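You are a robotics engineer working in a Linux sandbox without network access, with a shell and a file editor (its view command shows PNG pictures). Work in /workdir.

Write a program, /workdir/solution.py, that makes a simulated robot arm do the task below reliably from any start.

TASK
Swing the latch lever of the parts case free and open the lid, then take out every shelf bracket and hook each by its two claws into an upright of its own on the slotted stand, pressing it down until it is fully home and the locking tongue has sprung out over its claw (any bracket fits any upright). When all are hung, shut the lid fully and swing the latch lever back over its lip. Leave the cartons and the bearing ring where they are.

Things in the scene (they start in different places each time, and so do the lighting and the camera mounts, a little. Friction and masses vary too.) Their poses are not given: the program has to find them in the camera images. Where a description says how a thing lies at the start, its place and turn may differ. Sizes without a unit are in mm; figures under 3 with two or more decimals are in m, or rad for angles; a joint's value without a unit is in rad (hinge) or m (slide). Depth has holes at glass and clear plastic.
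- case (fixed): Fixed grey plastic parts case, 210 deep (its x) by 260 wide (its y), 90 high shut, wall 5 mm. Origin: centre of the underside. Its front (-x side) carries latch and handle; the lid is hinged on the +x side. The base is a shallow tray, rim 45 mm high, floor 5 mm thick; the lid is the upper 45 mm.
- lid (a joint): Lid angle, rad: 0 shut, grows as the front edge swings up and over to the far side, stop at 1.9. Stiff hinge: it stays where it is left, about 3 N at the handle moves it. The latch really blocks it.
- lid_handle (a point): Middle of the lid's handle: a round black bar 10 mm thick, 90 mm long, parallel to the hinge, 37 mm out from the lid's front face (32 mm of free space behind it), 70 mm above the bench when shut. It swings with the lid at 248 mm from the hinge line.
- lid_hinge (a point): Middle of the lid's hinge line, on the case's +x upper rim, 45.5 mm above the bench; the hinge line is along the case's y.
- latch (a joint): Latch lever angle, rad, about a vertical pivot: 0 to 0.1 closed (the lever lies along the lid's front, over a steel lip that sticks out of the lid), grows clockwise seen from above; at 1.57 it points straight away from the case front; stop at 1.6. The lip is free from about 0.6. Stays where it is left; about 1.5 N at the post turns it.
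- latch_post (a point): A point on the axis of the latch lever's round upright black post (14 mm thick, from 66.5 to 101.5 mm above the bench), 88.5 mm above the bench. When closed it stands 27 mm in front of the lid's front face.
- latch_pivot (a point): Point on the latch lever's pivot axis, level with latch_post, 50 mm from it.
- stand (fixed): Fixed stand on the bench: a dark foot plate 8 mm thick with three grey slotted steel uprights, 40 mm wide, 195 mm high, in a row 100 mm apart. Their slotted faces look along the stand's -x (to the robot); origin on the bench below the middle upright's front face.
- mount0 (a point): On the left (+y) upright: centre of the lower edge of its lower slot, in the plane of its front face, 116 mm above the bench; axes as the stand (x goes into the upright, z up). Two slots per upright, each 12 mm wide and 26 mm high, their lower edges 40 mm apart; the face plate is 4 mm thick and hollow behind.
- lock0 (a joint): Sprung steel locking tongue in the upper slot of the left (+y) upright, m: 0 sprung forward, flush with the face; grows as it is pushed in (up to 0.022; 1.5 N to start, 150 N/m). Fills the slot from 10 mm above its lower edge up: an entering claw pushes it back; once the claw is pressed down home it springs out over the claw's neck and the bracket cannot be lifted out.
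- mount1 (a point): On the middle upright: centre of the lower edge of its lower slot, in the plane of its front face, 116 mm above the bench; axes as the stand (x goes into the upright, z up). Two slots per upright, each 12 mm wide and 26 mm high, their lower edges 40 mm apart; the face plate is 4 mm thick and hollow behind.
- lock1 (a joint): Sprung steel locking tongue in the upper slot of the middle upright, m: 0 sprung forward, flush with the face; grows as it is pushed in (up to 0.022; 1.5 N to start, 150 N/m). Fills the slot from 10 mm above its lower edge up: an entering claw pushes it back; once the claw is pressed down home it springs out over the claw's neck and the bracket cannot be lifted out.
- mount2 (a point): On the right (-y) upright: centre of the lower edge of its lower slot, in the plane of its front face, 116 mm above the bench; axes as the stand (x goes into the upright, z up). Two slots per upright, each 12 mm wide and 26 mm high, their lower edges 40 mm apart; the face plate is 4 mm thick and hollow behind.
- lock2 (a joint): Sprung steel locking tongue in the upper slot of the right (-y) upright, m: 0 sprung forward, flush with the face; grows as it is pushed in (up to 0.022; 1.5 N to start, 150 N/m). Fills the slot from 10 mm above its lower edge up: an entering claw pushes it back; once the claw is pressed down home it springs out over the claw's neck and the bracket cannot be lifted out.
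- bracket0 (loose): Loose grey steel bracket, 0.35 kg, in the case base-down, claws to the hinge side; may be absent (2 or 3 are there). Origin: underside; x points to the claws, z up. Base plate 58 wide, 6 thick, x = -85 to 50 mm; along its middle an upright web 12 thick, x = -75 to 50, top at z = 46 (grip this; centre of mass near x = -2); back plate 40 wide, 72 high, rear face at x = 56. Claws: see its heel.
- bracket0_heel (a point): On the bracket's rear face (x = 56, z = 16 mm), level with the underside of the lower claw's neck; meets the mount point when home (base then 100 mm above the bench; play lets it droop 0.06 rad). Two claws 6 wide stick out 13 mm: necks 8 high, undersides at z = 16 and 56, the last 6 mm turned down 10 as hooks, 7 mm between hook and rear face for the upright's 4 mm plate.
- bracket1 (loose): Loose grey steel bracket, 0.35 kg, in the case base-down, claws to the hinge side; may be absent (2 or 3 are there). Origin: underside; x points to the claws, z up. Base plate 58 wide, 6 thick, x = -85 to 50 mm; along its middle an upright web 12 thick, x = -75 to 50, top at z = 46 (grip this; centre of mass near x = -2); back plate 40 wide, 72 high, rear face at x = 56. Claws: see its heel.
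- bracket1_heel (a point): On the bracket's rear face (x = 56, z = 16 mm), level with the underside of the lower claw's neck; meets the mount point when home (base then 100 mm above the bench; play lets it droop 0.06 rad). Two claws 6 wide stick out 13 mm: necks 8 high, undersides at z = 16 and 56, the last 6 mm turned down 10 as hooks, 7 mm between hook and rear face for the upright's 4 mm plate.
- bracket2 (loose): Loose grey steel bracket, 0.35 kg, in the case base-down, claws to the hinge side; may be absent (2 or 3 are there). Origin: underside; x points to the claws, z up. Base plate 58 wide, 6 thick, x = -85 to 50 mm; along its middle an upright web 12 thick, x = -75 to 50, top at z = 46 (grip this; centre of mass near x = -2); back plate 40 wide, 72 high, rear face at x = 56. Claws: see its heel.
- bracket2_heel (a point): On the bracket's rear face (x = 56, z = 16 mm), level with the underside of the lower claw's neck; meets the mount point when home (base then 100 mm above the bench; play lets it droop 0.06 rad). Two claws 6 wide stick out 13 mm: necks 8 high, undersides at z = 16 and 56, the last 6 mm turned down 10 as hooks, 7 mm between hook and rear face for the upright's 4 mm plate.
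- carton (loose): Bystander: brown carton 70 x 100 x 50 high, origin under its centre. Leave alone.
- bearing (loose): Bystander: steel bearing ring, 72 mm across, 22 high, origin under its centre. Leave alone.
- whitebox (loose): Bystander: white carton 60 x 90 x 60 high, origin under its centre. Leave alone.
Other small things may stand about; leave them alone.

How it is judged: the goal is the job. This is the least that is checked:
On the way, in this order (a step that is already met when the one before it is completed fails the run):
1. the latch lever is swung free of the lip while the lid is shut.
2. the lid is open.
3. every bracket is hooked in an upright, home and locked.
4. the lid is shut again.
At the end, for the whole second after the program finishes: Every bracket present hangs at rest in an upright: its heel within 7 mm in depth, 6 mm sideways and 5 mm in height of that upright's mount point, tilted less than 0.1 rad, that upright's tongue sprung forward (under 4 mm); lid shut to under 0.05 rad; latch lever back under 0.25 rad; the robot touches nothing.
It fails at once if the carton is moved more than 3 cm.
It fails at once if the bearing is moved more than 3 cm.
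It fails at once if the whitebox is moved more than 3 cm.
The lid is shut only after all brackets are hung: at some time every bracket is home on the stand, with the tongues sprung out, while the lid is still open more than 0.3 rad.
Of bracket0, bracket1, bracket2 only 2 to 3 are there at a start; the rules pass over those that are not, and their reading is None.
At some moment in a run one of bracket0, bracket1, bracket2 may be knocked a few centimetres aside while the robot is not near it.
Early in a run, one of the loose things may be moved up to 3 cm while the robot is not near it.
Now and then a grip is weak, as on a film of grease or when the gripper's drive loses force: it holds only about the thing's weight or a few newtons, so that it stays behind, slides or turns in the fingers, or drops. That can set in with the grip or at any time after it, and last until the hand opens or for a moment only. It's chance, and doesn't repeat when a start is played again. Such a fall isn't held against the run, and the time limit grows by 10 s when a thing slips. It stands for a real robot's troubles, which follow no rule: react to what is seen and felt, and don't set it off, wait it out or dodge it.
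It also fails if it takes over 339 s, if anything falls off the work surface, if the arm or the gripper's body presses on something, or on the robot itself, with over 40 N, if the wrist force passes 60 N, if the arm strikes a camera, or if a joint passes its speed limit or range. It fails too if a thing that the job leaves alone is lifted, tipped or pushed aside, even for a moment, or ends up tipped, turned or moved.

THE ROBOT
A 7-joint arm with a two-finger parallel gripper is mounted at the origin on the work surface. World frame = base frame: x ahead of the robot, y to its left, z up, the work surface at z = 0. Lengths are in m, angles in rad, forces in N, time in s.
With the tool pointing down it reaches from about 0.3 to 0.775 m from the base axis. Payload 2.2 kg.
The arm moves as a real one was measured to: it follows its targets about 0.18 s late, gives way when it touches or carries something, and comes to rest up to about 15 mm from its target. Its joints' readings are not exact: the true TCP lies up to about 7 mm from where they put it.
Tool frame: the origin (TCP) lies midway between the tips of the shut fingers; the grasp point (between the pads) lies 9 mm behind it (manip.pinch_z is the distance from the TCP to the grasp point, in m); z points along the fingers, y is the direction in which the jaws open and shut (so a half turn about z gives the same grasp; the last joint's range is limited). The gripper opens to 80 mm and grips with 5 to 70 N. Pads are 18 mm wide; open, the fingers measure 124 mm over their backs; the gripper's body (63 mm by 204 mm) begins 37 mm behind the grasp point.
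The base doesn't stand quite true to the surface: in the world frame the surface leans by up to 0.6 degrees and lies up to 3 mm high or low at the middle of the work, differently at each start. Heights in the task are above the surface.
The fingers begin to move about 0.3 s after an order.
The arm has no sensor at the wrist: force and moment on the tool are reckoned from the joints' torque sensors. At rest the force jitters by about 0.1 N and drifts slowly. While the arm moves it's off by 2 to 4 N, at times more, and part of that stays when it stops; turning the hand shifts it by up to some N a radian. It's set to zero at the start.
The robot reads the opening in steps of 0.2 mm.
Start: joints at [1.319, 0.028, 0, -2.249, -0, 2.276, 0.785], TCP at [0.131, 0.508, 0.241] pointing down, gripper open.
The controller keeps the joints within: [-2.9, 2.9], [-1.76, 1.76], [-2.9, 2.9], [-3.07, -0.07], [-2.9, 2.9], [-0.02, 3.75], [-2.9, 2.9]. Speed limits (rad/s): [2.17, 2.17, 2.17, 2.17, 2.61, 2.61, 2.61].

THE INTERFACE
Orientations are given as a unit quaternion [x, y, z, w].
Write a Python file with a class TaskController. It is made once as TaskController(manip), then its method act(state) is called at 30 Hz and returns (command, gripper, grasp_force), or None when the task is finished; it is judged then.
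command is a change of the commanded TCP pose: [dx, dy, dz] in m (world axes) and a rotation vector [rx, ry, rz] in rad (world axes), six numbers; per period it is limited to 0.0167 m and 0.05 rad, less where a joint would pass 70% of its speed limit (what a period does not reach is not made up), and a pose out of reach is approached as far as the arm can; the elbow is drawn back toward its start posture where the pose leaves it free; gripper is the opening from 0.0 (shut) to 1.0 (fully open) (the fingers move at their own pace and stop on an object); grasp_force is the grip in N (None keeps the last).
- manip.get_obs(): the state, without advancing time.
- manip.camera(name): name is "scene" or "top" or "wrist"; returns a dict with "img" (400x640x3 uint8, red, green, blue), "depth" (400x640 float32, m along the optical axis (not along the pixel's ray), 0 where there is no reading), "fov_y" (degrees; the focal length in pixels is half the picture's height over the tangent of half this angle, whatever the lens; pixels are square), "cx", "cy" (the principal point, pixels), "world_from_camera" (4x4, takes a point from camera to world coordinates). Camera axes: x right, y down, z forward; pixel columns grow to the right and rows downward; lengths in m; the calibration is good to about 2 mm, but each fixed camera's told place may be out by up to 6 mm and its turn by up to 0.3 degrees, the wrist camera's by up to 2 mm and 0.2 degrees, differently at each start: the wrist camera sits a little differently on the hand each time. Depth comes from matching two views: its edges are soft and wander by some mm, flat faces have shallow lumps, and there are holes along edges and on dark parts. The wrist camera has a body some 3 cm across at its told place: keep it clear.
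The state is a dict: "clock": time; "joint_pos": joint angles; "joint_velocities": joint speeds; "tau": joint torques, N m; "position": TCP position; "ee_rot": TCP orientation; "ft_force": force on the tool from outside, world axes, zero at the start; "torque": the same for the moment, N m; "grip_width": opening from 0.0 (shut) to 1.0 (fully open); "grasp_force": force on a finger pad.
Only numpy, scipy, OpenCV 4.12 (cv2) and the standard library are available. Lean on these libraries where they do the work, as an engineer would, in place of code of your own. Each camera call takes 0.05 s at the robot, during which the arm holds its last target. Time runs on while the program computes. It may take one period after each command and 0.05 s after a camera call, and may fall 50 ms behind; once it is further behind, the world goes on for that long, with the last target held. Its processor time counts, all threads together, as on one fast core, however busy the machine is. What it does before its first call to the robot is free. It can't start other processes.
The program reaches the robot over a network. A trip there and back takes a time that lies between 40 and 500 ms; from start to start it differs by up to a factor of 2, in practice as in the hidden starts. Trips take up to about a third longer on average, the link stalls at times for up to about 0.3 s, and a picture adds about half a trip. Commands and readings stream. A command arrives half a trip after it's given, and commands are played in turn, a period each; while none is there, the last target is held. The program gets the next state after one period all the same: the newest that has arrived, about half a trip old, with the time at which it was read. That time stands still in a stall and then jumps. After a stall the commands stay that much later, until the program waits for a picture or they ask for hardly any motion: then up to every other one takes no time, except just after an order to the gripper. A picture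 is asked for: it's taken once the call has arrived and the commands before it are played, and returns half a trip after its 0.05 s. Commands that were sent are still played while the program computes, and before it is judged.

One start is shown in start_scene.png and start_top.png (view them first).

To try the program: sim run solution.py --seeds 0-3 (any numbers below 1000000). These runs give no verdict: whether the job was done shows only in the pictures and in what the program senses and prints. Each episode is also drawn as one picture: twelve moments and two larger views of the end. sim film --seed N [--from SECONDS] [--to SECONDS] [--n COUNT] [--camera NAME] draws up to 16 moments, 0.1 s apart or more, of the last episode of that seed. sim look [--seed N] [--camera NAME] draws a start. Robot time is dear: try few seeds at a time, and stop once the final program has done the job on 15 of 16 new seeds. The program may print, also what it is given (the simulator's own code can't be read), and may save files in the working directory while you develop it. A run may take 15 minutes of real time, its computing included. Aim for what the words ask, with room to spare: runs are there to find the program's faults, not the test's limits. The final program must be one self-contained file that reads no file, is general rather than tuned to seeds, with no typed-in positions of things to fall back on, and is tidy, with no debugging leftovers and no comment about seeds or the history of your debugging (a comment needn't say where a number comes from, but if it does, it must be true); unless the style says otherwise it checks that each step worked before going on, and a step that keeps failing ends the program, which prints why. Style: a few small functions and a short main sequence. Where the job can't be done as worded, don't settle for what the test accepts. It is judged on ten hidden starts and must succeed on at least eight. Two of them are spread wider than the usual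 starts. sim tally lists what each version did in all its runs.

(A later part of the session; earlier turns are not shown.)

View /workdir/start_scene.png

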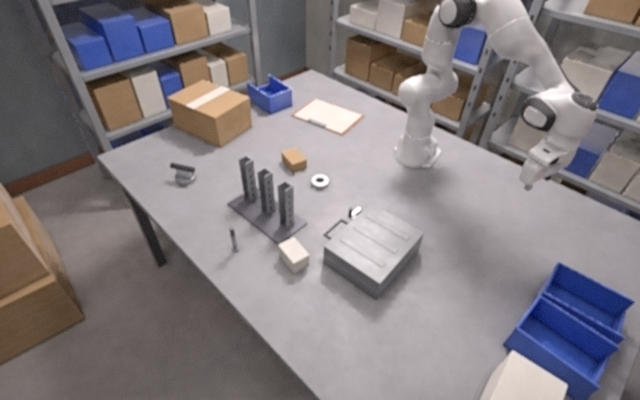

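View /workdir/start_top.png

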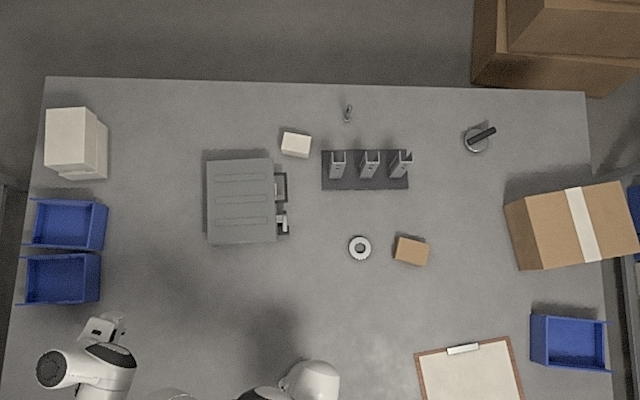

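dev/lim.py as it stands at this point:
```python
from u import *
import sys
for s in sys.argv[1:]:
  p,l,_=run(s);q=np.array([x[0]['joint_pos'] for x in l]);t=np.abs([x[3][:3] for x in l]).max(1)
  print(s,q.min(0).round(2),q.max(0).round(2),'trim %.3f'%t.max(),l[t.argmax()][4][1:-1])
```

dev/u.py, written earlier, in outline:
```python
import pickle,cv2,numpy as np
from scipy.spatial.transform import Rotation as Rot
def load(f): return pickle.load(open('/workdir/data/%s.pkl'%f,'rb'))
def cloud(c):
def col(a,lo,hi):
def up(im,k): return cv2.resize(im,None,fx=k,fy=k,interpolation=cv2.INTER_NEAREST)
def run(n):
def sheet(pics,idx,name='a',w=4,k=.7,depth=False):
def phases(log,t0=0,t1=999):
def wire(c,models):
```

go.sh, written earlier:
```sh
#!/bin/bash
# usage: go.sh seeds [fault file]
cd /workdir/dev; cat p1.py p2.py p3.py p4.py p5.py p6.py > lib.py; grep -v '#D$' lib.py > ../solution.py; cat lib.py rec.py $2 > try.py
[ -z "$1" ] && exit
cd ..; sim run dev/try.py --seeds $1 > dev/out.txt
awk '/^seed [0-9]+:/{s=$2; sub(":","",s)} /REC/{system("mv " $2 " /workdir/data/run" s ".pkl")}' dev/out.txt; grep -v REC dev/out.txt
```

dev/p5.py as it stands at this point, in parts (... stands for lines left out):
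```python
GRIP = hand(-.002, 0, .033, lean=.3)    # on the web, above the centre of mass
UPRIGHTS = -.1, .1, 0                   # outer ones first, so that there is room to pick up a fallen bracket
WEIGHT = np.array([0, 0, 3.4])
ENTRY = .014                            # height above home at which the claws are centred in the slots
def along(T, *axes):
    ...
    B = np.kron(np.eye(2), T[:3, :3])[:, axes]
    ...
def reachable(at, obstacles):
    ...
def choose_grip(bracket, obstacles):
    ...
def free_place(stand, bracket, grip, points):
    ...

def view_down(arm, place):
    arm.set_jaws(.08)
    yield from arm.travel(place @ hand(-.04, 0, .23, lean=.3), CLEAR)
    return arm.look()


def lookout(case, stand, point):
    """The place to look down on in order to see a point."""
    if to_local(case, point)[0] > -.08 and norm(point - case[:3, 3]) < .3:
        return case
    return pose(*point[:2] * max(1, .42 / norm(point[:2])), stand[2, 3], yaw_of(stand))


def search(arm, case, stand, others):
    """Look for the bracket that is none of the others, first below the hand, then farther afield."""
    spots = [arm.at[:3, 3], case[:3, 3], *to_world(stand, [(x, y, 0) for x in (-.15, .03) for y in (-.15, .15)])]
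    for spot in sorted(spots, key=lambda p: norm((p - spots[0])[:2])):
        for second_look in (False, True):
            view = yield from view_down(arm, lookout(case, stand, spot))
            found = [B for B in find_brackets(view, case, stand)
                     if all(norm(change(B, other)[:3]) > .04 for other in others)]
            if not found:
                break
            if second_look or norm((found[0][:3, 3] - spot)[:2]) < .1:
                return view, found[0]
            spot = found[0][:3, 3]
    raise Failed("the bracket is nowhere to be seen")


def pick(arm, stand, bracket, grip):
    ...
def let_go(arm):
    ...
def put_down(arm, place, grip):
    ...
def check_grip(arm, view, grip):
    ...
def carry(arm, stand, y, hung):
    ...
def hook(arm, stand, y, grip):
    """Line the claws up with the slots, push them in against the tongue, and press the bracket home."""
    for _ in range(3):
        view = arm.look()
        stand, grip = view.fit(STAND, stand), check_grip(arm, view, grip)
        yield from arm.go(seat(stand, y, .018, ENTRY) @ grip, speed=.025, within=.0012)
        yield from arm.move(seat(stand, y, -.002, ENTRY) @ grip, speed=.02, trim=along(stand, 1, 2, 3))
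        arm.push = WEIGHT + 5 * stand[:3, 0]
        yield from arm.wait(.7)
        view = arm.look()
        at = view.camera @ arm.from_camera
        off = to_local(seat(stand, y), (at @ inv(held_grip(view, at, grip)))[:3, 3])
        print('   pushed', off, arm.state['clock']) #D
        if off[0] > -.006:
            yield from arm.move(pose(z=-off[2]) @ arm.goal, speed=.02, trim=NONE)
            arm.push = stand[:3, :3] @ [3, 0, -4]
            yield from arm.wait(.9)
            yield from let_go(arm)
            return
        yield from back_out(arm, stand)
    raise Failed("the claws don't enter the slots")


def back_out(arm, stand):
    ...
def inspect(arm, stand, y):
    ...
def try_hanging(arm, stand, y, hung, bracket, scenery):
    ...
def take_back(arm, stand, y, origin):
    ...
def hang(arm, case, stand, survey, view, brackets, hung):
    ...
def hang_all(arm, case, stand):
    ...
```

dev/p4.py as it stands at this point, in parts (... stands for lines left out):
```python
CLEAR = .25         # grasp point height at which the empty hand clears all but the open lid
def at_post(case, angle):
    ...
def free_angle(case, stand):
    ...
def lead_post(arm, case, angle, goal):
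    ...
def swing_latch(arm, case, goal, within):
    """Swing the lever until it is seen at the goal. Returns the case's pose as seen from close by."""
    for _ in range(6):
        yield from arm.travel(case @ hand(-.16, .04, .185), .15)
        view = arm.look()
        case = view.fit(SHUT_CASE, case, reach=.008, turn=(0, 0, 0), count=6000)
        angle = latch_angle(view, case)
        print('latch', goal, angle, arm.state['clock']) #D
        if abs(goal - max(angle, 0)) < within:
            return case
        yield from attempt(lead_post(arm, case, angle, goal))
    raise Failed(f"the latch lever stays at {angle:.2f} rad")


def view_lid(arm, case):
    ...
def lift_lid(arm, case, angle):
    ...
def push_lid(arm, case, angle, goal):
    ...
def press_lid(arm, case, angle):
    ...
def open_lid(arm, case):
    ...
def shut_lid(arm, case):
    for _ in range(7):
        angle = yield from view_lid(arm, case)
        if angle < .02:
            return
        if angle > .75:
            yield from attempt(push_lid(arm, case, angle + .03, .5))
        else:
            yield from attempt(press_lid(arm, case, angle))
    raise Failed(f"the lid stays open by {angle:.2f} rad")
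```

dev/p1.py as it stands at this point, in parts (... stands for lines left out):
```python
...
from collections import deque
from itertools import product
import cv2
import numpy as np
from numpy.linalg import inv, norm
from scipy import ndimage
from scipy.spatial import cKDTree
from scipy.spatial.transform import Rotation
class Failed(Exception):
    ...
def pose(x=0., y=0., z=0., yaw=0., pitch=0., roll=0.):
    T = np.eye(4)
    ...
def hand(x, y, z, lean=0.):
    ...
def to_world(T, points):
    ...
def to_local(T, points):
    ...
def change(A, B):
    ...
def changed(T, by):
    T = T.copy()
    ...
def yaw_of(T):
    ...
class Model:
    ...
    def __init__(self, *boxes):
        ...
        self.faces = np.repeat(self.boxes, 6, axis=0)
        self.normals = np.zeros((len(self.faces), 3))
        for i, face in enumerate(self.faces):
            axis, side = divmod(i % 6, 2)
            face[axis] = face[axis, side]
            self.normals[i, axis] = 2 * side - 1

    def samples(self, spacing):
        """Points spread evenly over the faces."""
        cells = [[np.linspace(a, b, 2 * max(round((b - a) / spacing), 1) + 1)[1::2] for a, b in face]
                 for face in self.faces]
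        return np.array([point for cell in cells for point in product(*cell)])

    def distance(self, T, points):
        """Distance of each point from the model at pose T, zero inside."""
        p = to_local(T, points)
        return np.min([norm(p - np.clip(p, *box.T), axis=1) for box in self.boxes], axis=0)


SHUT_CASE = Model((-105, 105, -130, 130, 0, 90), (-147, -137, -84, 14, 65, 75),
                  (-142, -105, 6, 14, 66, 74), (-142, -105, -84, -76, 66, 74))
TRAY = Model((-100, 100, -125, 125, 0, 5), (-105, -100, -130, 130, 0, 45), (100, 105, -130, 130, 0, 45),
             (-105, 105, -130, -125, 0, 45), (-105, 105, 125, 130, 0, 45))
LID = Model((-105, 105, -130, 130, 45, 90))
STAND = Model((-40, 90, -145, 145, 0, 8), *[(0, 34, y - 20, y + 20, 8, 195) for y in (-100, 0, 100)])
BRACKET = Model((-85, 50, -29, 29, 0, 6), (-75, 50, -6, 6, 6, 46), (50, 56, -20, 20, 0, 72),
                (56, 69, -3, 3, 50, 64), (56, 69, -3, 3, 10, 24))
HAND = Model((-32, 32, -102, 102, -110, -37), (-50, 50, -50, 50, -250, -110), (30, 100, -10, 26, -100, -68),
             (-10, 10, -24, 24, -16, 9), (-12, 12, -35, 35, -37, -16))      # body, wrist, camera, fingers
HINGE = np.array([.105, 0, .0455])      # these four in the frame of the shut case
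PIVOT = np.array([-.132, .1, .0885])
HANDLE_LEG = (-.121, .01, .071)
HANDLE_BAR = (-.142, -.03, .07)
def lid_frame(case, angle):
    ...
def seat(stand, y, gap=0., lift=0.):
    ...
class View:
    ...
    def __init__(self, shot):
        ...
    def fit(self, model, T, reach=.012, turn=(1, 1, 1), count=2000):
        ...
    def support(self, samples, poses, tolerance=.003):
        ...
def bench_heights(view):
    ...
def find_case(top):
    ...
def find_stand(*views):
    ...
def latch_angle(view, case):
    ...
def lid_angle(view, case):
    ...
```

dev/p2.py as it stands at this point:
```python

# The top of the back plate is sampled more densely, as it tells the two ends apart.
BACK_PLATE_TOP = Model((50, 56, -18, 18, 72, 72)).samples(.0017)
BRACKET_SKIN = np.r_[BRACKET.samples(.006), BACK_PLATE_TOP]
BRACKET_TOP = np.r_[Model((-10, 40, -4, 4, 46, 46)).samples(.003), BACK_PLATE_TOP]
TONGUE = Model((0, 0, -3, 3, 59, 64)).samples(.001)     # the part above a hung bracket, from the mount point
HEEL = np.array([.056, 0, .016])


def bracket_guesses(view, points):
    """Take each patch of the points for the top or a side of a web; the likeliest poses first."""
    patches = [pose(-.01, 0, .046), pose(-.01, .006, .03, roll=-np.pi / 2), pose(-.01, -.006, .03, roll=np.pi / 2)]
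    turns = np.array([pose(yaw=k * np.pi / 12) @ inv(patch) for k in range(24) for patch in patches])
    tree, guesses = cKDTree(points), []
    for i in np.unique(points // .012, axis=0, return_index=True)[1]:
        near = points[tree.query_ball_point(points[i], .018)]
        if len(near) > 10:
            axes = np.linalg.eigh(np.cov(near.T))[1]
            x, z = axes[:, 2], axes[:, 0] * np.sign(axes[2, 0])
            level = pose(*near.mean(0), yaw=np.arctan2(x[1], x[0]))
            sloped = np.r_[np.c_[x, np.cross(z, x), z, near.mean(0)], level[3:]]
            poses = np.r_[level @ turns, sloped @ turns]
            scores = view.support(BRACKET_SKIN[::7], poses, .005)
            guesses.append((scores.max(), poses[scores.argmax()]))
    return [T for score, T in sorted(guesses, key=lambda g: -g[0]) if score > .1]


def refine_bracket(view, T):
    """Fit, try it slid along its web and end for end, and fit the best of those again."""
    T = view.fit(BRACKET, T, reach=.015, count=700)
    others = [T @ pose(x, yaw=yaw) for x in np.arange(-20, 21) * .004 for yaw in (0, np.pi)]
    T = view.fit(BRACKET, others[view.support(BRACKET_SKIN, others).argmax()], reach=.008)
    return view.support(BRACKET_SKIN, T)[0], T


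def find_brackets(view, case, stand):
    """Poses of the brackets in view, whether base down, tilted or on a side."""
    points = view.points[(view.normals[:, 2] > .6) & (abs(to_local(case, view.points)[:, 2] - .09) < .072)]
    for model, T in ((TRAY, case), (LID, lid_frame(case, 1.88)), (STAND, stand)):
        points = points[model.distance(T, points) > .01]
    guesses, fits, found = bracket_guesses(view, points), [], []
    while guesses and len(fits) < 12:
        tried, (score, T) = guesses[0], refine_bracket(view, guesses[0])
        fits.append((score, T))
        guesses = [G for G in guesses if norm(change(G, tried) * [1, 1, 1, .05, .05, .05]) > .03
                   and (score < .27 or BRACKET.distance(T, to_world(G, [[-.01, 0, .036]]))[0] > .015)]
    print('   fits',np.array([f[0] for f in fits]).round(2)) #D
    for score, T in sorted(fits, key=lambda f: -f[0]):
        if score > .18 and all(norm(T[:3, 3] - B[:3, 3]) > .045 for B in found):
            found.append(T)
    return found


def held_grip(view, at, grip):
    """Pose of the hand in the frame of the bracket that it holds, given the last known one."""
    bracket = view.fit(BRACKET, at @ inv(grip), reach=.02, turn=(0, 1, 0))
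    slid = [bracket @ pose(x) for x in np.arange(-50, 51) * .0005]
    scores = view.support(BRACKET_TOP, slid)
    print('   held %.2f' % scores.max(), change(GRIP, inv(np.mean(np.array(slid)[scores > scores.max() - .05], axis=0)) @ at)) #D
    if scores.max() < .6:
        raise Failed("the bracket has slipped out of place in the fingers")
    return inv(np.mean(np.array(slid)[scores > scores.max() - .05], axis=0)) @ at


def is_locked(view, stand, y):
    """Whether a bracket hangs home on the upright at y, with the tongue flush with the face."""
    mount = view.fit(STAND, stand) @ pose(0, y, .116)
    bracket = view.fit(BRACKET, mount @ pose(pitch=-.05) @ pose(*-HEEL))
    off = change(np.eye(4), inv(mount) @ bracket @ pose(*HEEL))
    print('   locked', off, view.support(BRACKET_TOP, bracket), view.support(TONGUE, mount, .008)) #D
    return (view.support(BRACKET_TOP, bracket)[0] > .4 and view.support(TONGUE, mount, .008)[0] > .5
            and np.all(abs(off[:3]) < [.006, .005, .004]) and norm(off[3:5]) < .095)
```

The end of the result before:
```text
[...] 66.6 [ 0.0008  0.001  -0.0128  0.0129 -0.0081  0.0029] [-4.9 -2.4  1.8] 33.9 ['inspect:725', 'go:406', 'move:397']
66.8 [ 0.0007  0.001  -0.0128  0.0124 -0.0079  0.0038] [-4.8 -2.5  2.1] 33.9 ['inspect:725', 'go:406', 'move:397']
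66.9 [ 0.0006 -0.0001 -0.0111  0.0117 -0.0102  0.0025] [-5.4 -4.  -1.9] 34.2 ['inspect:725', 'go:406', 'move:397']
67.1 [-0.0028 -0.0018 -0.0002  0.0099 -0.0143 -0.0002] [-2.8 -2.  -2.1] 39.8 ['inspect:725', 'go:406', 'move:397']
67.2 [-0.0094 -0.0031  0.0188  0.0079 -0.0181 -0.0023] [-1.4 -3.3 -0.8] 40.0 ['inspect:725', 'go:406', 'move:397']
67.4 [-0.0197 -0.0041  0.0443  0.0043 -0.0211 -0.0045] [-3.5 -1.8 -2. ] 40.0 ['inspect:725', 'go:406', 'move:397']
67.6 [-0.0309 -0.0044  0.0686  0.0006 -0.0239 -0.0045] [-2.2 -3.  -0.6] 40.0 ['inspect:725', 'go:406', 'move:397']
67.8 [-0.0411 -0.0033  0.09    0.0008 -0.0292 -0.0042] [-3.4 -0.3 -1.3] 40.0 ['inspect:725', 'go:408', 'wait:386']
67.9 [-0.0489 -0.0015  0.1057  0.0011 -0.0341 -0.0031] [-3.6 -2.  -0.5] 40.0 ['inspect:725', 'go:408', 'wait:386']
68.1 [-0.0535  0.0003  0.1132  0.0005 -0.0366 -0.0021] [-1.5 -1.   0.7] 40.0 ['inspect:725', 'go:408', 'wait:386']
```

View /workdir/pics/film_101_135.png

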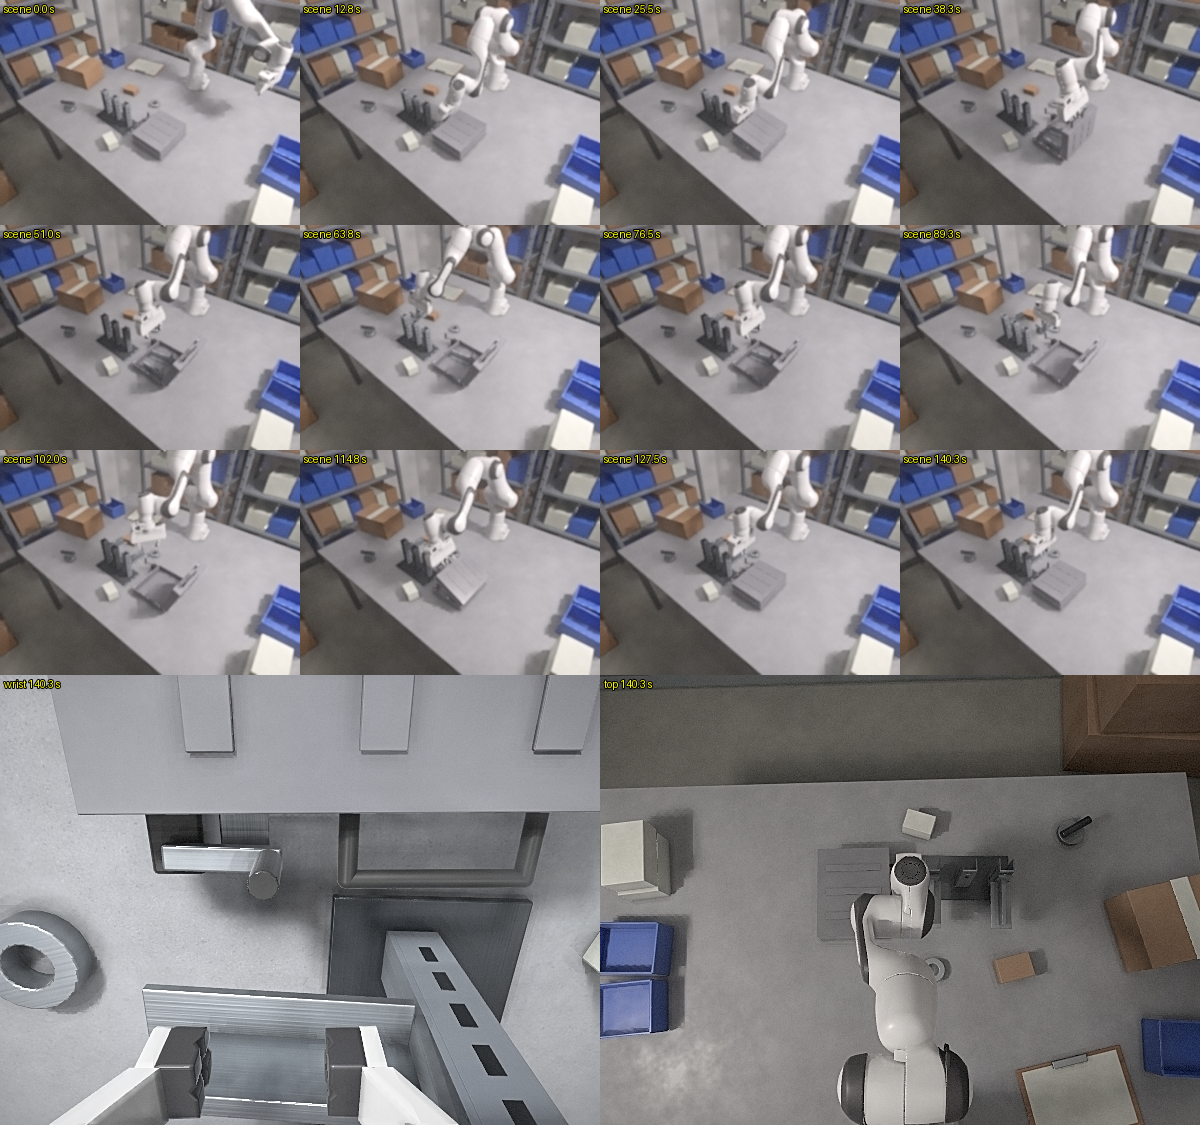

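```bash
cd /workdir/dev; python3 - <<'E'
s=open('p5.py').read()
s=s.replace('''            yield from arm.wait(.9)
''','''            yield from arm.wait(.9)
            arm.push = np.zeros(3)
            yield from arm.move(arm.at, trim=NONE)
            yield from arm.wait(.3)
''')
open('p5.py','w').write(s)
E
sed -i 's/hand(-.16, .04, .185)/hand(-.155, .04, .21)/; s/if angle < .02:/if angle < .03:/' p4.py
./go.sh 7-10 fault.py | grep -vE "held 0.[789]|latch|lid |pushed|pick .0.[5-9]|stand "; python3 lim.py 7 8 9 10
```

```text
seed 7: ran (215.13 s, 3.45 s of it while the program computed)
  peaks (forces smoothed over 0.04 s; joint_speed as a share of its limit): {'wrist_N': 17.39, 'joint_speed': 0.7}
  printed:
       fits [ 0.38  0.4  -0.23 -0.2  -0.18 -0.2 ]
       bracket [-0.0595  0.5592  0.0121 -0.011  -0.0199  1.5206] grip [0. 0. 0. 0. 0. 0.] 47.2
    INJECT ('carry', 4.356118142607373) 59.45
    Trouble: the bracket is not in the fingers
       fits [0.35]
       bracket [-0.106  -0.0335 -0.0014 -0.0118 -0.0054 -0.0024] grip [0. 0. 0. 0. 0. 0.] 63.9583
       locked [-0.0009  0.0009 -0.0007  0.0025 -0.0565 -0.0082] [0.7306] [1.]
       fits [0.4  0.35 0.06]
       bracket [ 0.1032  0.5629  0.0144  0.0026 -0.0111  1.623 ] grip [0. 0. 0. 0. 0. 0.] 90.0
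    INJECT ('hook', 4.240264129330449) 106.1833
    Trouble: the bracket is not in the fingers
       fits [ 0.17  0.12 -0.13 -0.13 -0.15]
       fits [ 0.26  0.16  0.17  0.13  0.26  0.26  0.26 -0.22  0.19  0.02]
       fits [ 0.22  0.12 -0.04 -0.06  0.09  0.01  0.02 -0.02]
       bracket [-0.0993  0.1045  0.0237  0.0024 -0.0032 -0.0389] grip [0. 0. 0. 0. 0. 0.] 114.3417
       locked [-0.0009  0.001  -0.0008 -0.0041 -0.0555 -0.0041] [0.7028] [1.]
       fits [0.36]
       bracket [-0.0006  0.5359  0.0128 -0.0093 -0.0168  1.5264] grip [0. 0. 0. 0. 0. 0.] 142.225
    Trouble: the bracket is not in the fingers
       fits [0.35]
       bracket [ 0.003   0.5351  0.0128 -0.0116 -0.0205  1.5276] grip [0. 0. 0. 0. 0. 0.] 152.5333
       locked [-0.0011 -0.0043 -0.0006  0.0016 -0.0533  0.0035] [0.8361] [1.]
seed 8: ran (131.28 s, 4.63 s of it while the program computed)
  peaks (forces smoothed over 0.04 s; joint_speed as a share of its limit): {'wrist_N': 14.0, 'joint_speed': 0.61}
  printed:
       fits [0.38 0.38 0.28]
       bracket [-0.1148  0.4473  0.0118  0.0018 -0.0018  1.8115] grip [0. 0. 0. 0. 0. 0.] 50.8667
    INJECT ('carry', 4.317740517344523) 63.5083
    Trouble: the bracket is not in the fingers
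       fits [-0.02  0.32  0.08  0.13]
       bracket [-0.1442 -0.0334 -0.0015 -0.0128  0.0049 -0.4749] grip [0. 0. 0. 0. 0. 0.] 67.6917
       locked [-0.0007 -0.      0.0002 -0.0034 -0.0544 -0.0088] [0.7389] [1.]
       fits [0.39 0.33]
       bracket [-0.2792  0.4089  0.0103 -0.0083 -0.0192  1.7187] grip [0. 0. 0. 0. 0. 0.] 92.35
    INJECT ('carry', 4.949025251824597) 104.4917
    Trouble: the bracket is not in the fingers
       fits [ 0.06  0.02 -0.05  0.01  0.17  0.11  0.05  0.02  0.03 -0.14  0.17 -0.02]
       fits [-0.    0.35  0.07  0.04  0.04  0.09  0.05  0.15  0.15]
       fits [ 0.28 -0.02 -0.02  0.03 -0.19  0.01 -0.19  0.14 -0.    0.06  0.14]
       fits [0.02 0.02]
       fits [0.45 0.18 0.04]
       fits [ 0.04  0.26 -0.01 -0.01  0.26  0.14 -0.01  0.04 -0.04  0.03 -0.06  0.02]
       fits [ 0.14  0.13  0.09 -0.02 -0.01 -0.1 ]
       fits [0.29]
    Stopped: the bracket is nowhere to be seen
seed 9: ran (122.89 s, 3.18 s of it while the program computed)
  peaks (forces smoothed over 0.04 s; joint_speed as a share of its limit): {'wrist_N': 14.47, 'joint_speed': 0.68}
  printed:
       fits [ 0.37 -0.21  0.26 -0.11 -0.18 -0.12 -0.27  0.08]
       bracket [ 0.0913  0.3845  0.0079  0.0049 -0.0011  1.6971] grip [0. 0. 0. 0. 0. 0.] 59.2667
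    INJECT ('carry', 3.371415003482702) 70.9833
    Trouble: the bracket is not in the fingers
       fits [ 0.05  0.38 -0.15]
       fits [0.22 0.02 0.11 0.04]
       bracket [-0.1277  0.1607  0.0033  0.0102 -0.0043 -0.5015] grip [0.  0.  0.  0.  0.3 0. ] 77.4583
       place [-0.2027  0.2607  0.001   0.      0.      0.    ]
       fits [0.06 0.29 0.03 0.07]
       fits [ 0.39  0.18  0.03 -0.01]
       fits [0.06 0.3  0.03]
       fits [-0.    0.07 -0.2   0.21  0.05]
       fits [0.06 0.28 0.02]
       fits []
       fits [0.11]
    Stopped: the bracket is nowhere to be seen
seed 10: ran (180.23 s, 2.12 s of it while the program computed)
  peaks (forces smoothed over 0.04 s; joint_speed as a share of its limit): {'wrist_N': 15.0, 'joint_speed': 0.49}
  printed:
       fits [0.4  0.38]
       bracket [ 0.0808  0.4113  0.0108  0.0065 -0.0019  1.4095] grip [0. 0. 0. 0. 0. 0.] 48.925
    INJECT ('carry', 4.224190426900121) 61.275
    Trouble: the bracket is not in the fingers
       fits [0.38 0.02]
       bracket [-0.1118 -0.0679  0.0196 -0.0097  0.3977 -0.0139] grip [ 0.   0.   0.   0.  -0.2  0. ] 65.25
       place [-0.0868 -0.1679  0.001  -0.     -0.      1.6   ]
       fits [ 0.28  0.17  0.14  0.14  0.06  0.08  0.13  0.2   0.07 -0.09  0.08]
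       bracket [-0.0889 -0.1657 -0.0032  0.0036  0.0058  1.6091] grip [0. 0. 0. 0. 0. 0.] 87.9167
       locked [-0.0015 -0.0003  0.0001  0.0095 -0.055  -0.0001] [0.8722] [1.]
       fits [0.41]
       bracket [-0.0326  0.4393  0.01   -0.0069 -0.0129  1.1984] grip [0. 0. 0. 0. 0. 0.] 117.7917
       locked [-0.0011  0.0018 -0.0002  0.0067 -0.0593  0.0018] [0.8] [1.]
seed 7 drawn, picture: /workdir/pics/film_105_7.png
seed 8 drawn, picture: /workdir/pics/film_105_8.png
seed 9 drawn, picture: /workdir/pics/film_105_9.png
seed 10 drawn, picture: /workdir/pics/film_105_10.png
4 run
7 [-1.31 -0.46 -0.41 -2.91 -0.49  1.48 -1.09] [ 1.32  0.8   0.83 -1.24  1.8   3.28  0.79] trim 0.015 ['hang_all:785', 'hang:762', 'attempt:442', 'try_hanging:743', 'pick:649', 'go:408']
8 [-0.59 -0.25 -0.55 -2.61 -0.63  1.63 -1.03] [ 1.32  0.71  0.39 -1.68  0.69  3.19  1.27] trim 0.005 ['swing_latch:486', 'attempt:442', 'lead_post:467', 'go:415']
9 [-0.44 -0.55 -0.58 -2.94 -0.62  1.69 -1.05] [ 1.32  0.76  0.25 -1.56  0.42  3.08  1.42] trim 0.005 ['hang_all:785', 'hang:762', 'attempt:442', 'try_hanging:743', 'pick:650', 'go:406']
10 [-0.88 -0.25 -0.53 -2.65 -0.52  1.53 -1.73] [ 1.32  0.95  0.36 -1.28  0.49  2.98  0.79] trim 0.009 ['swing_latch:486', 'attempt:442', 'lead_post:471']
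```

```bash
cd /workdir/dev; for s in 7 8 9 10; do cp ../data/run$s.pkl ../data/runF$s.pkl; done; cat > show.py <<'E'
from u import *
from lib import *
import sys
def scene(p):
    top=View(p[1][1]);k=3 if p[2][0]=='scene' else 2;case=View(p[k][1]).fit(SHUT_CASE,find_case(top),reach=.025,count=6000)
    s=find_stand(*[View(x[1]) for x in p[1:k]]);v=next(x for x in p[k:] if x[2]['position'][1]<-.04 and x[2]['position'][2]>.25)
    return case,View(v[1]).fit(STAND,s,reach=.025)
if __name__=='__main__':
  ims=[]
  for a in sys.argv[1:]:
    s,t0,t1=a.split(':');p,l,_=run(s);case,stand=scene(p)
    for n,c,st in p:
        if float(t0)<st['clock']<float(t1):
            print(s,st['clock'],end='');im=wire(c,[(BRACKET,b) for b in find_brackets(View(c),case,stand)]);cv2.putText(im,'%s t=%.1f'%(s,st['clock']),(5,25),0,.8,(0,255,255),2);ims.append(im)
  tile(ims,4,'a',.72)
E
python3 show.py F7:108:116 F8:106:117 F9:72:79 F9:95:116
```

View /workdir/pics/a.png

```text
stand score 117.79775
F7 110.2083   fits [ 0.15  0.13 -0.01 -0.09 -0.12]
F7 112.0667   fits [ 0.26  0.17  0.17  0.13  0.13  0.26  0.26  0.26 -0.22  0.03 -0.01]
F7 114.3417   fits [ 0.21  0.12 -0.02 -0.04  0.    0.1   0.02 -0.05 -0.05]
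stand score 132.829
F8 108.8917   fits [ 0.05  0.03  0.01  0.17  0.02  0.08  0.02  0.02 -0.13  0.04  0.17 -0.06]
F8 111.05   fits [-0.01  0.35  0.07  0.04  0.04  0.1   0.15]
F8 113.5167   fits [ 0.28 -0.03  0.01  0.   -0.17  0.05  0.03 -0.18  0.15  0.04  0.14]
F8 116.225   fits [0.02 0.02]
stand score 108.87434
F9 75.2583   fits [ 0.05  0.37 -0.09]
F9 77.4583   fits [0.22 0.03 0.11 0.   0.11]
stand score 108.87434
F9 98.6083   fits [0.06 0.29 0.07 0.03]
F9 102.7333   fits [ 0.39  0.18  0.03 -0.02]
F9 106.9167   fits [0.08 0.3  0.04]
F9 111.0333   fits [ 0.06  0.06 -0.16  0.21  0.05 -0.01]
F9 115.25   fits [0.06 0.29 0.03]
```

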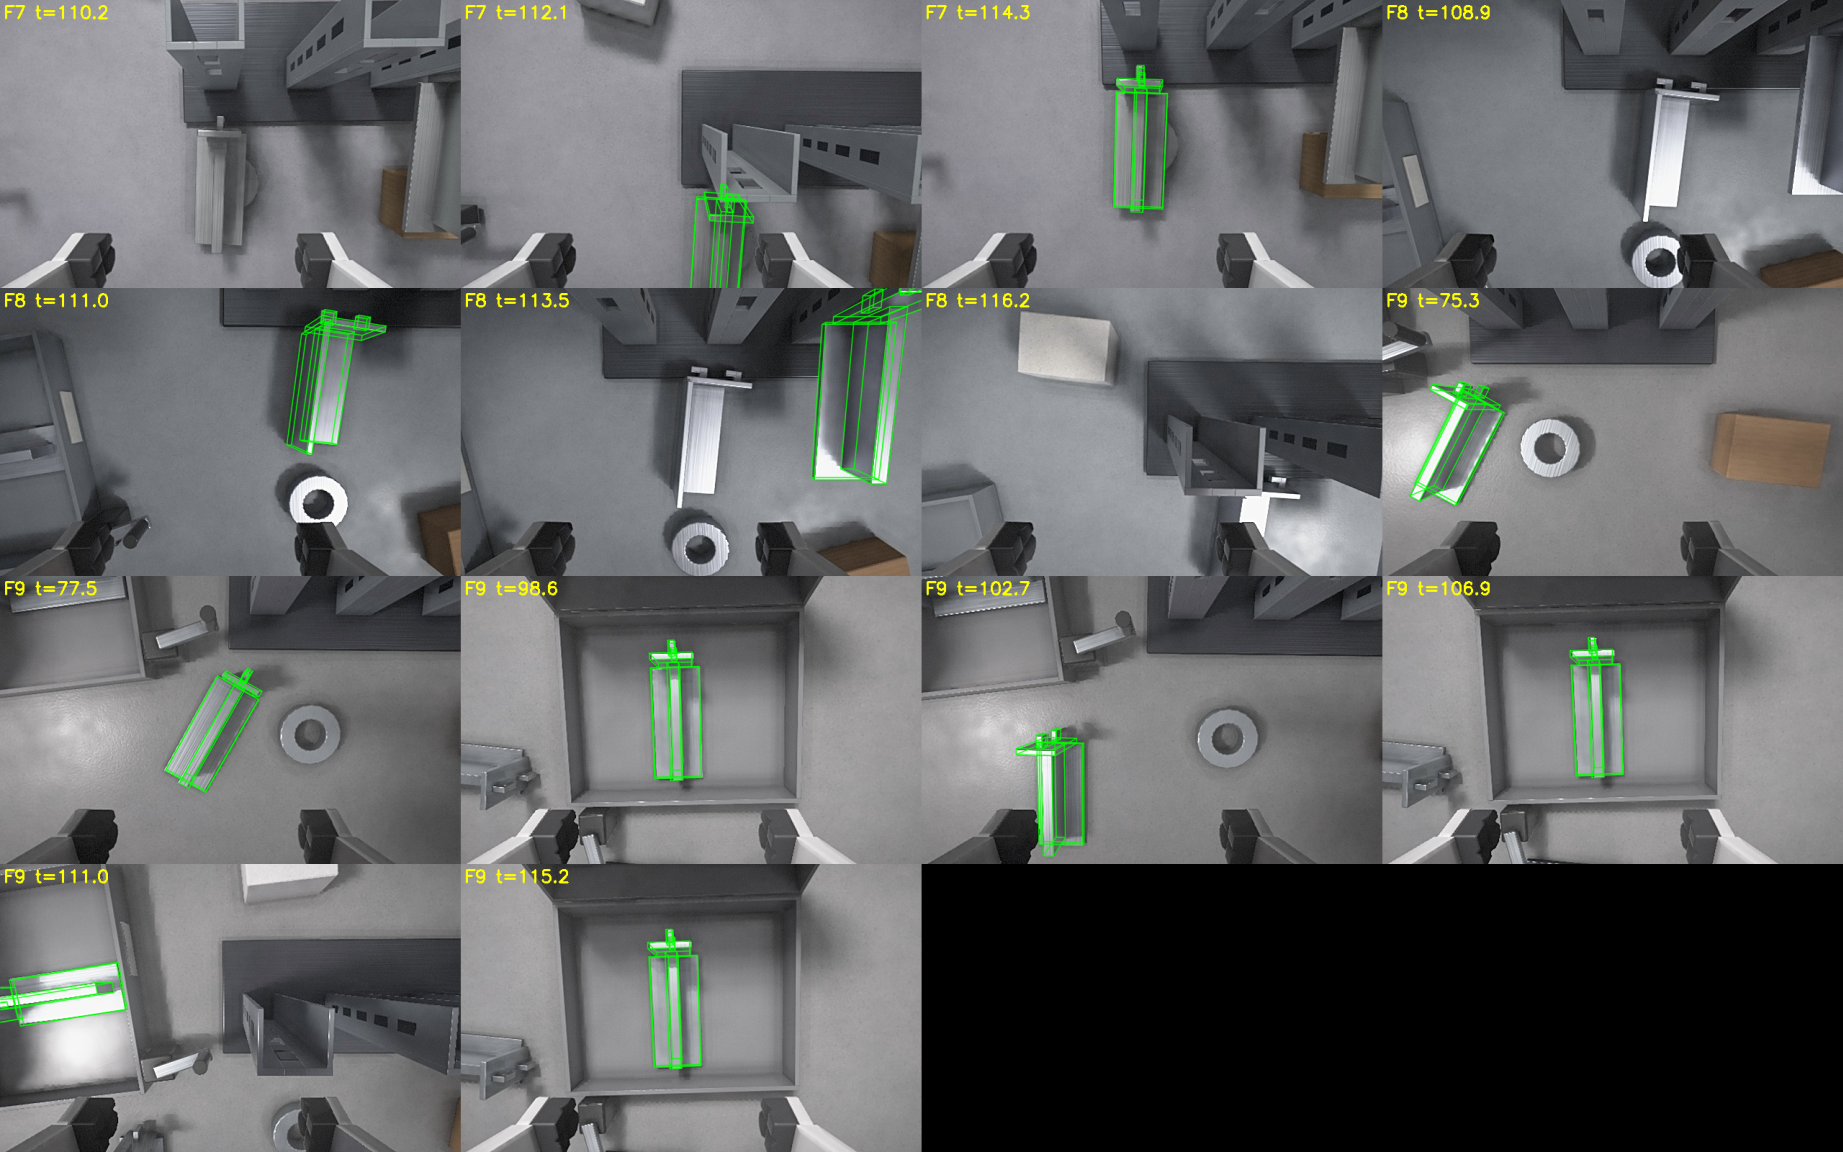

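```bash
cd /workdir/dev; python3 - <<'E'
def cut(s,a,b,new): i=s.index(a);j=s.index(b,i) if b else len(s);return s[:i]+new+s[j:]
s=open('p1.py').read()
s=cut(s,'    def samples','    def distance','''    def face_samples(self, spacing):
        """For each face, points spread evenly over it."""
        cells = [[np.linspace(a, b, 2 * max(round((b - a) / spacing), 1) + 1)[1::2] for a, b in face]
                 for face in self.faces]
        return [np.array(list(product(*cell))) for cell in cells]

    def samples(self, spacing):
        return np.concatenate(self.face_samples(spacing))

''')
open('p1.py','w').write(s)
s=open('p2.py').read()
s=s.replace("TONGUE =","BRACKET_FACES = BRACKET.face_samples(.005)[:18]         # of base plate, web and back plate\nTONGUE =")
s=s.replace("def refine_bracket",'''def likeness(view, T):
    """How much of base plate, web and back plate is seen as it should be: their mean, from -1 to 1."""
    facing = np.maximum(BRACKET.normals[:18] @ to_local(T, view.camera[:3, 3]), 0)
    areas = facing * [len(face) for face in BRACKET_FACES]
    seen = np.array([view.support(face, T, .004) for face in BRACKET_FACES])
    return np.average(seen.reshape(3, 6), axis=1, weights=areas.reshape(3, 6)).mean()


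def refine_bracket''').replace("return view.support(BRACKET_SKIN, T)[0], T","return likeness(view, T), T").replace("score < .27","score < .6").replace("score > .18","score > .45")
open('p2.py','w').write(s)
s=open('p5.py').read()
s=cut(s,'def lookout','def search','''def lookout(case, stand, point):
    """The place to look down on in order to see a point; raised beside the open lid."""
    x, y, _ = to_local(case, point)
    if x > -.08 and abs(y) < .16:
        return case
    return pose(*point[:2] * max(1, .42 / norm(point[:2])), stand[2, 3] + .07 * (x > .02), yaw_of(stand))


''')
open('p5.py','w').write(s)
E
./go.sh; python3 show.py F7:108:116 F8:106:117 F9:72:79 F9:95:112 F4:112:141 F6:64:128 F3:65:85 F3:132:143
```

View /workdir/pics/a.png

```text
stand score 117.79775
F7 110.2083   fits [0.42 0.16 0.08 0.06 0.02]
F7 112.0667   fits [ 0.44  0.33  0.33  0.27  0.27  0.44  0.44  0.44 -0.12  0.03  0.07]
F7 114.3417   fits [ 0.58  0.13  0.03  0.01  0.2   0.21  0.08  0.13 -0.04]
stand score 132.829
F8 108.8917   fits [0.17 0.09 0.03 0.35 0.06 0.26 0.15 0.07 0.08 0.06 0.37 0.01]
F8 111.05   fits [0.04 0.76 0.15 0.12 0.13 0.2  0.28]
F8 113.5167   fits [ 0.64 -0.02  0.01  0.01 -0.19  0.12  0.07 -0.14  0.32  0.12  0.32]
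F8 116.225   fits [0.1  0.05]
stand score 108.87434
F9 75.2583   fits [0.13 0.65 0.01]
F9 77.4583   fits [0.53 0.08 0.25 0.09 0.13]
stand score 108.87434
F9 98.6083   fits [0.16 0.6  0.16 0.  ]
F9 102.7333   fits [ 0.64  0.34  0.05 -0.03]
F9 106.9167   fits [0.15 0.61 0.12]
F9 111.0333   fits [ 0.12  0.12 -0.19  0.54  0.1  -0.06]
stand score 28.743395
Traceback (most recent call last):
  File "/workdir/dev/show.py", line 11, in <module>
    s,t0,t1=a.split(':');p,l,_=run(s);case,stand=scene(p)
                                                 ~~~~~^^^
  File "/workdir/dev/show.py", line 6, in scene
    s=find_stand(*[View(x[1]) for x in p[1:k]]);v=next(x for x in p[k:] if x[2]['position'][1]<-.04 and x[2]['position'][2]>.25)
  File "/workdir/dev/lib.py", line 200, in find_stand
    raise Failed("the stand is not to be seen")
lib.Failed: the stand is not to be seen
```

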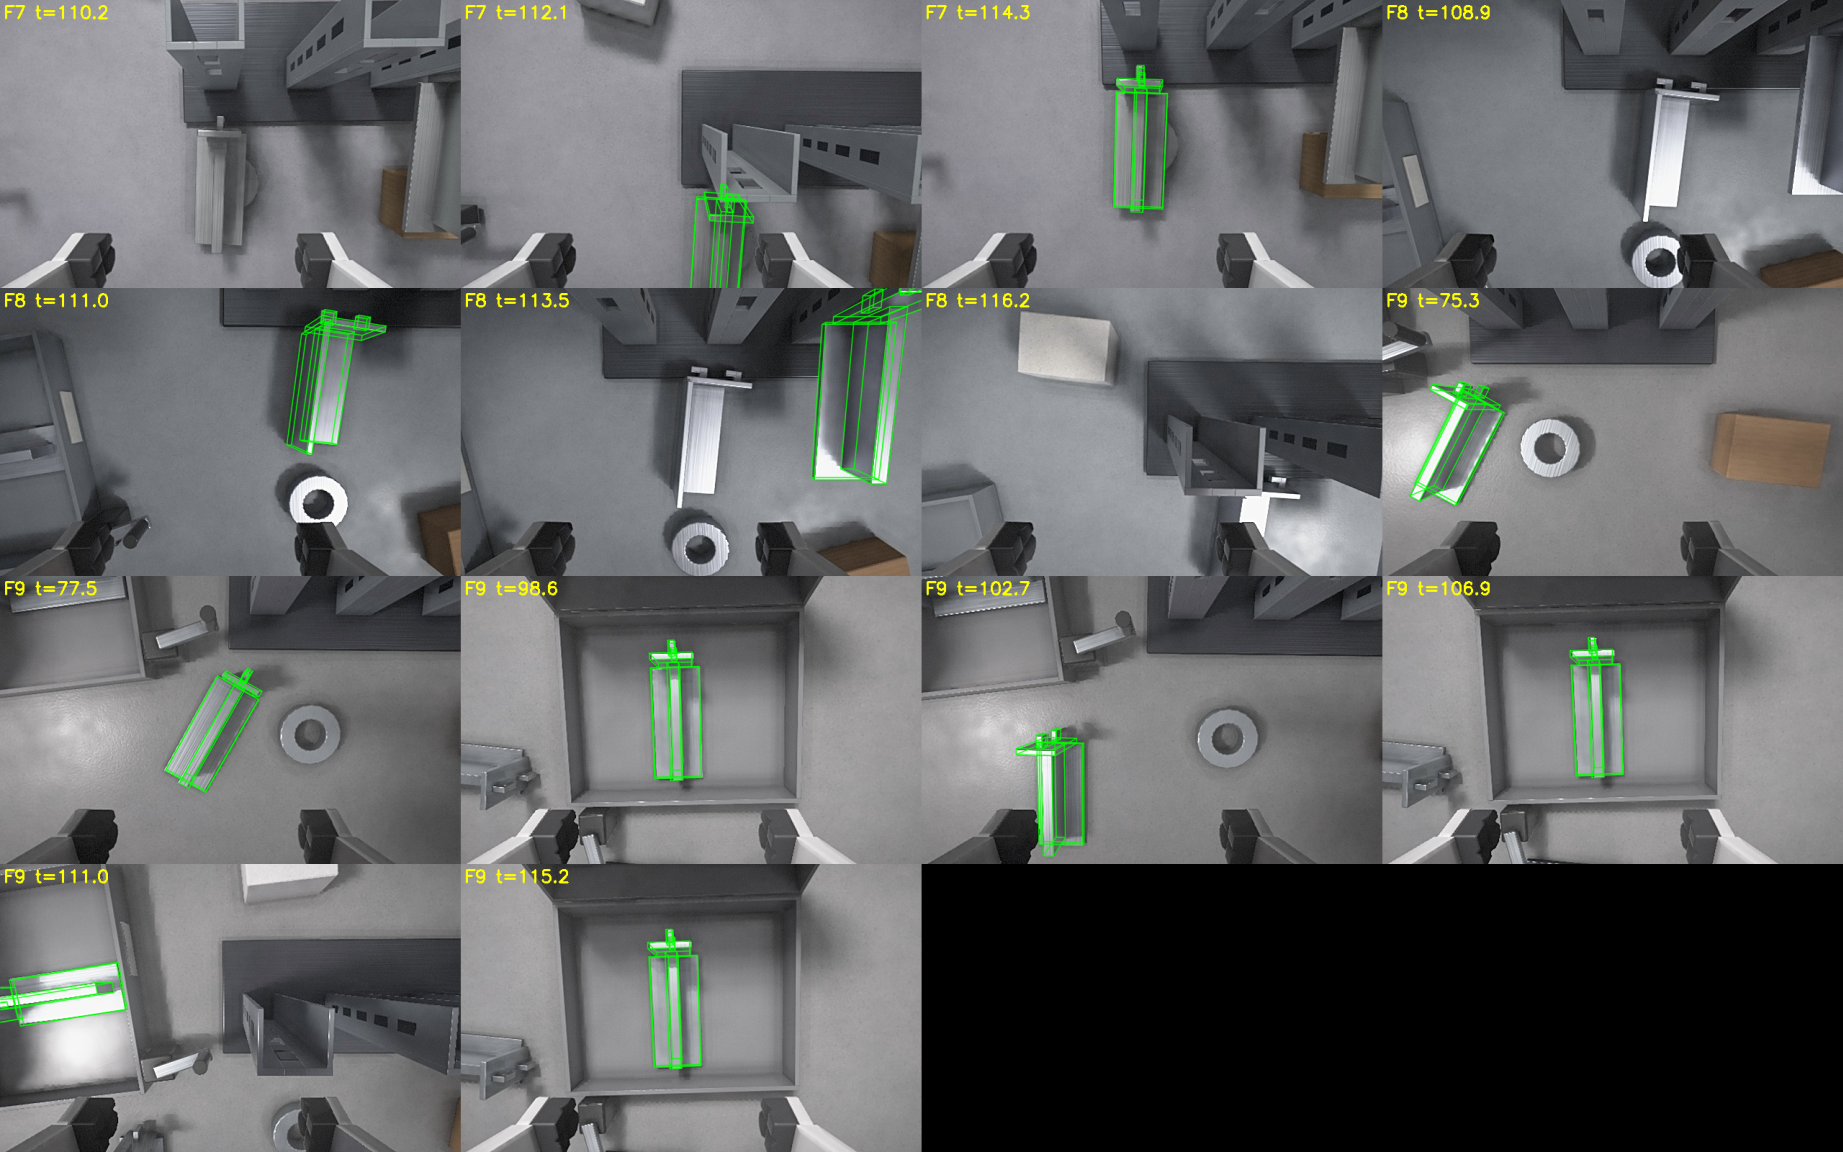

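```bash
cd /workdir/dev; python3 -c "
from show import *
ims=[]
for s,t in (('F7',110.2),('F8',108.9),('F8',113.5)):
    p,l,_=run(s);case,stand=scene(p);c=min(p,key=lambda x:abs(x[2]['clock']-t))[1];v=View(c)
    P=v.points[(v.normals[:,2]>.6)&(abs(v.points[:,2]-.055)<.035)];P=P[STAND.distance(stand,P)>.01]
    sc,T=max((refine_bracket(v,g) for g in bracket_guesses(v,P)[:15]),key=lambda f:f[0]);print(sc)
    ims+=[up(wire(c,[(BRACKET,T)])[80:380,220:500],2),up(col(cloud(c)[80:380,220:500,2],0,.1),2)]
tile(ims[::2]+ims[1::2],3)"
```

View /workdir/pics/a.png

```text
stand score 117.79775
0.45201848283592416
stand score 132.829
0.3980496192158618
stand score 132.829
0.3982609493094653
```

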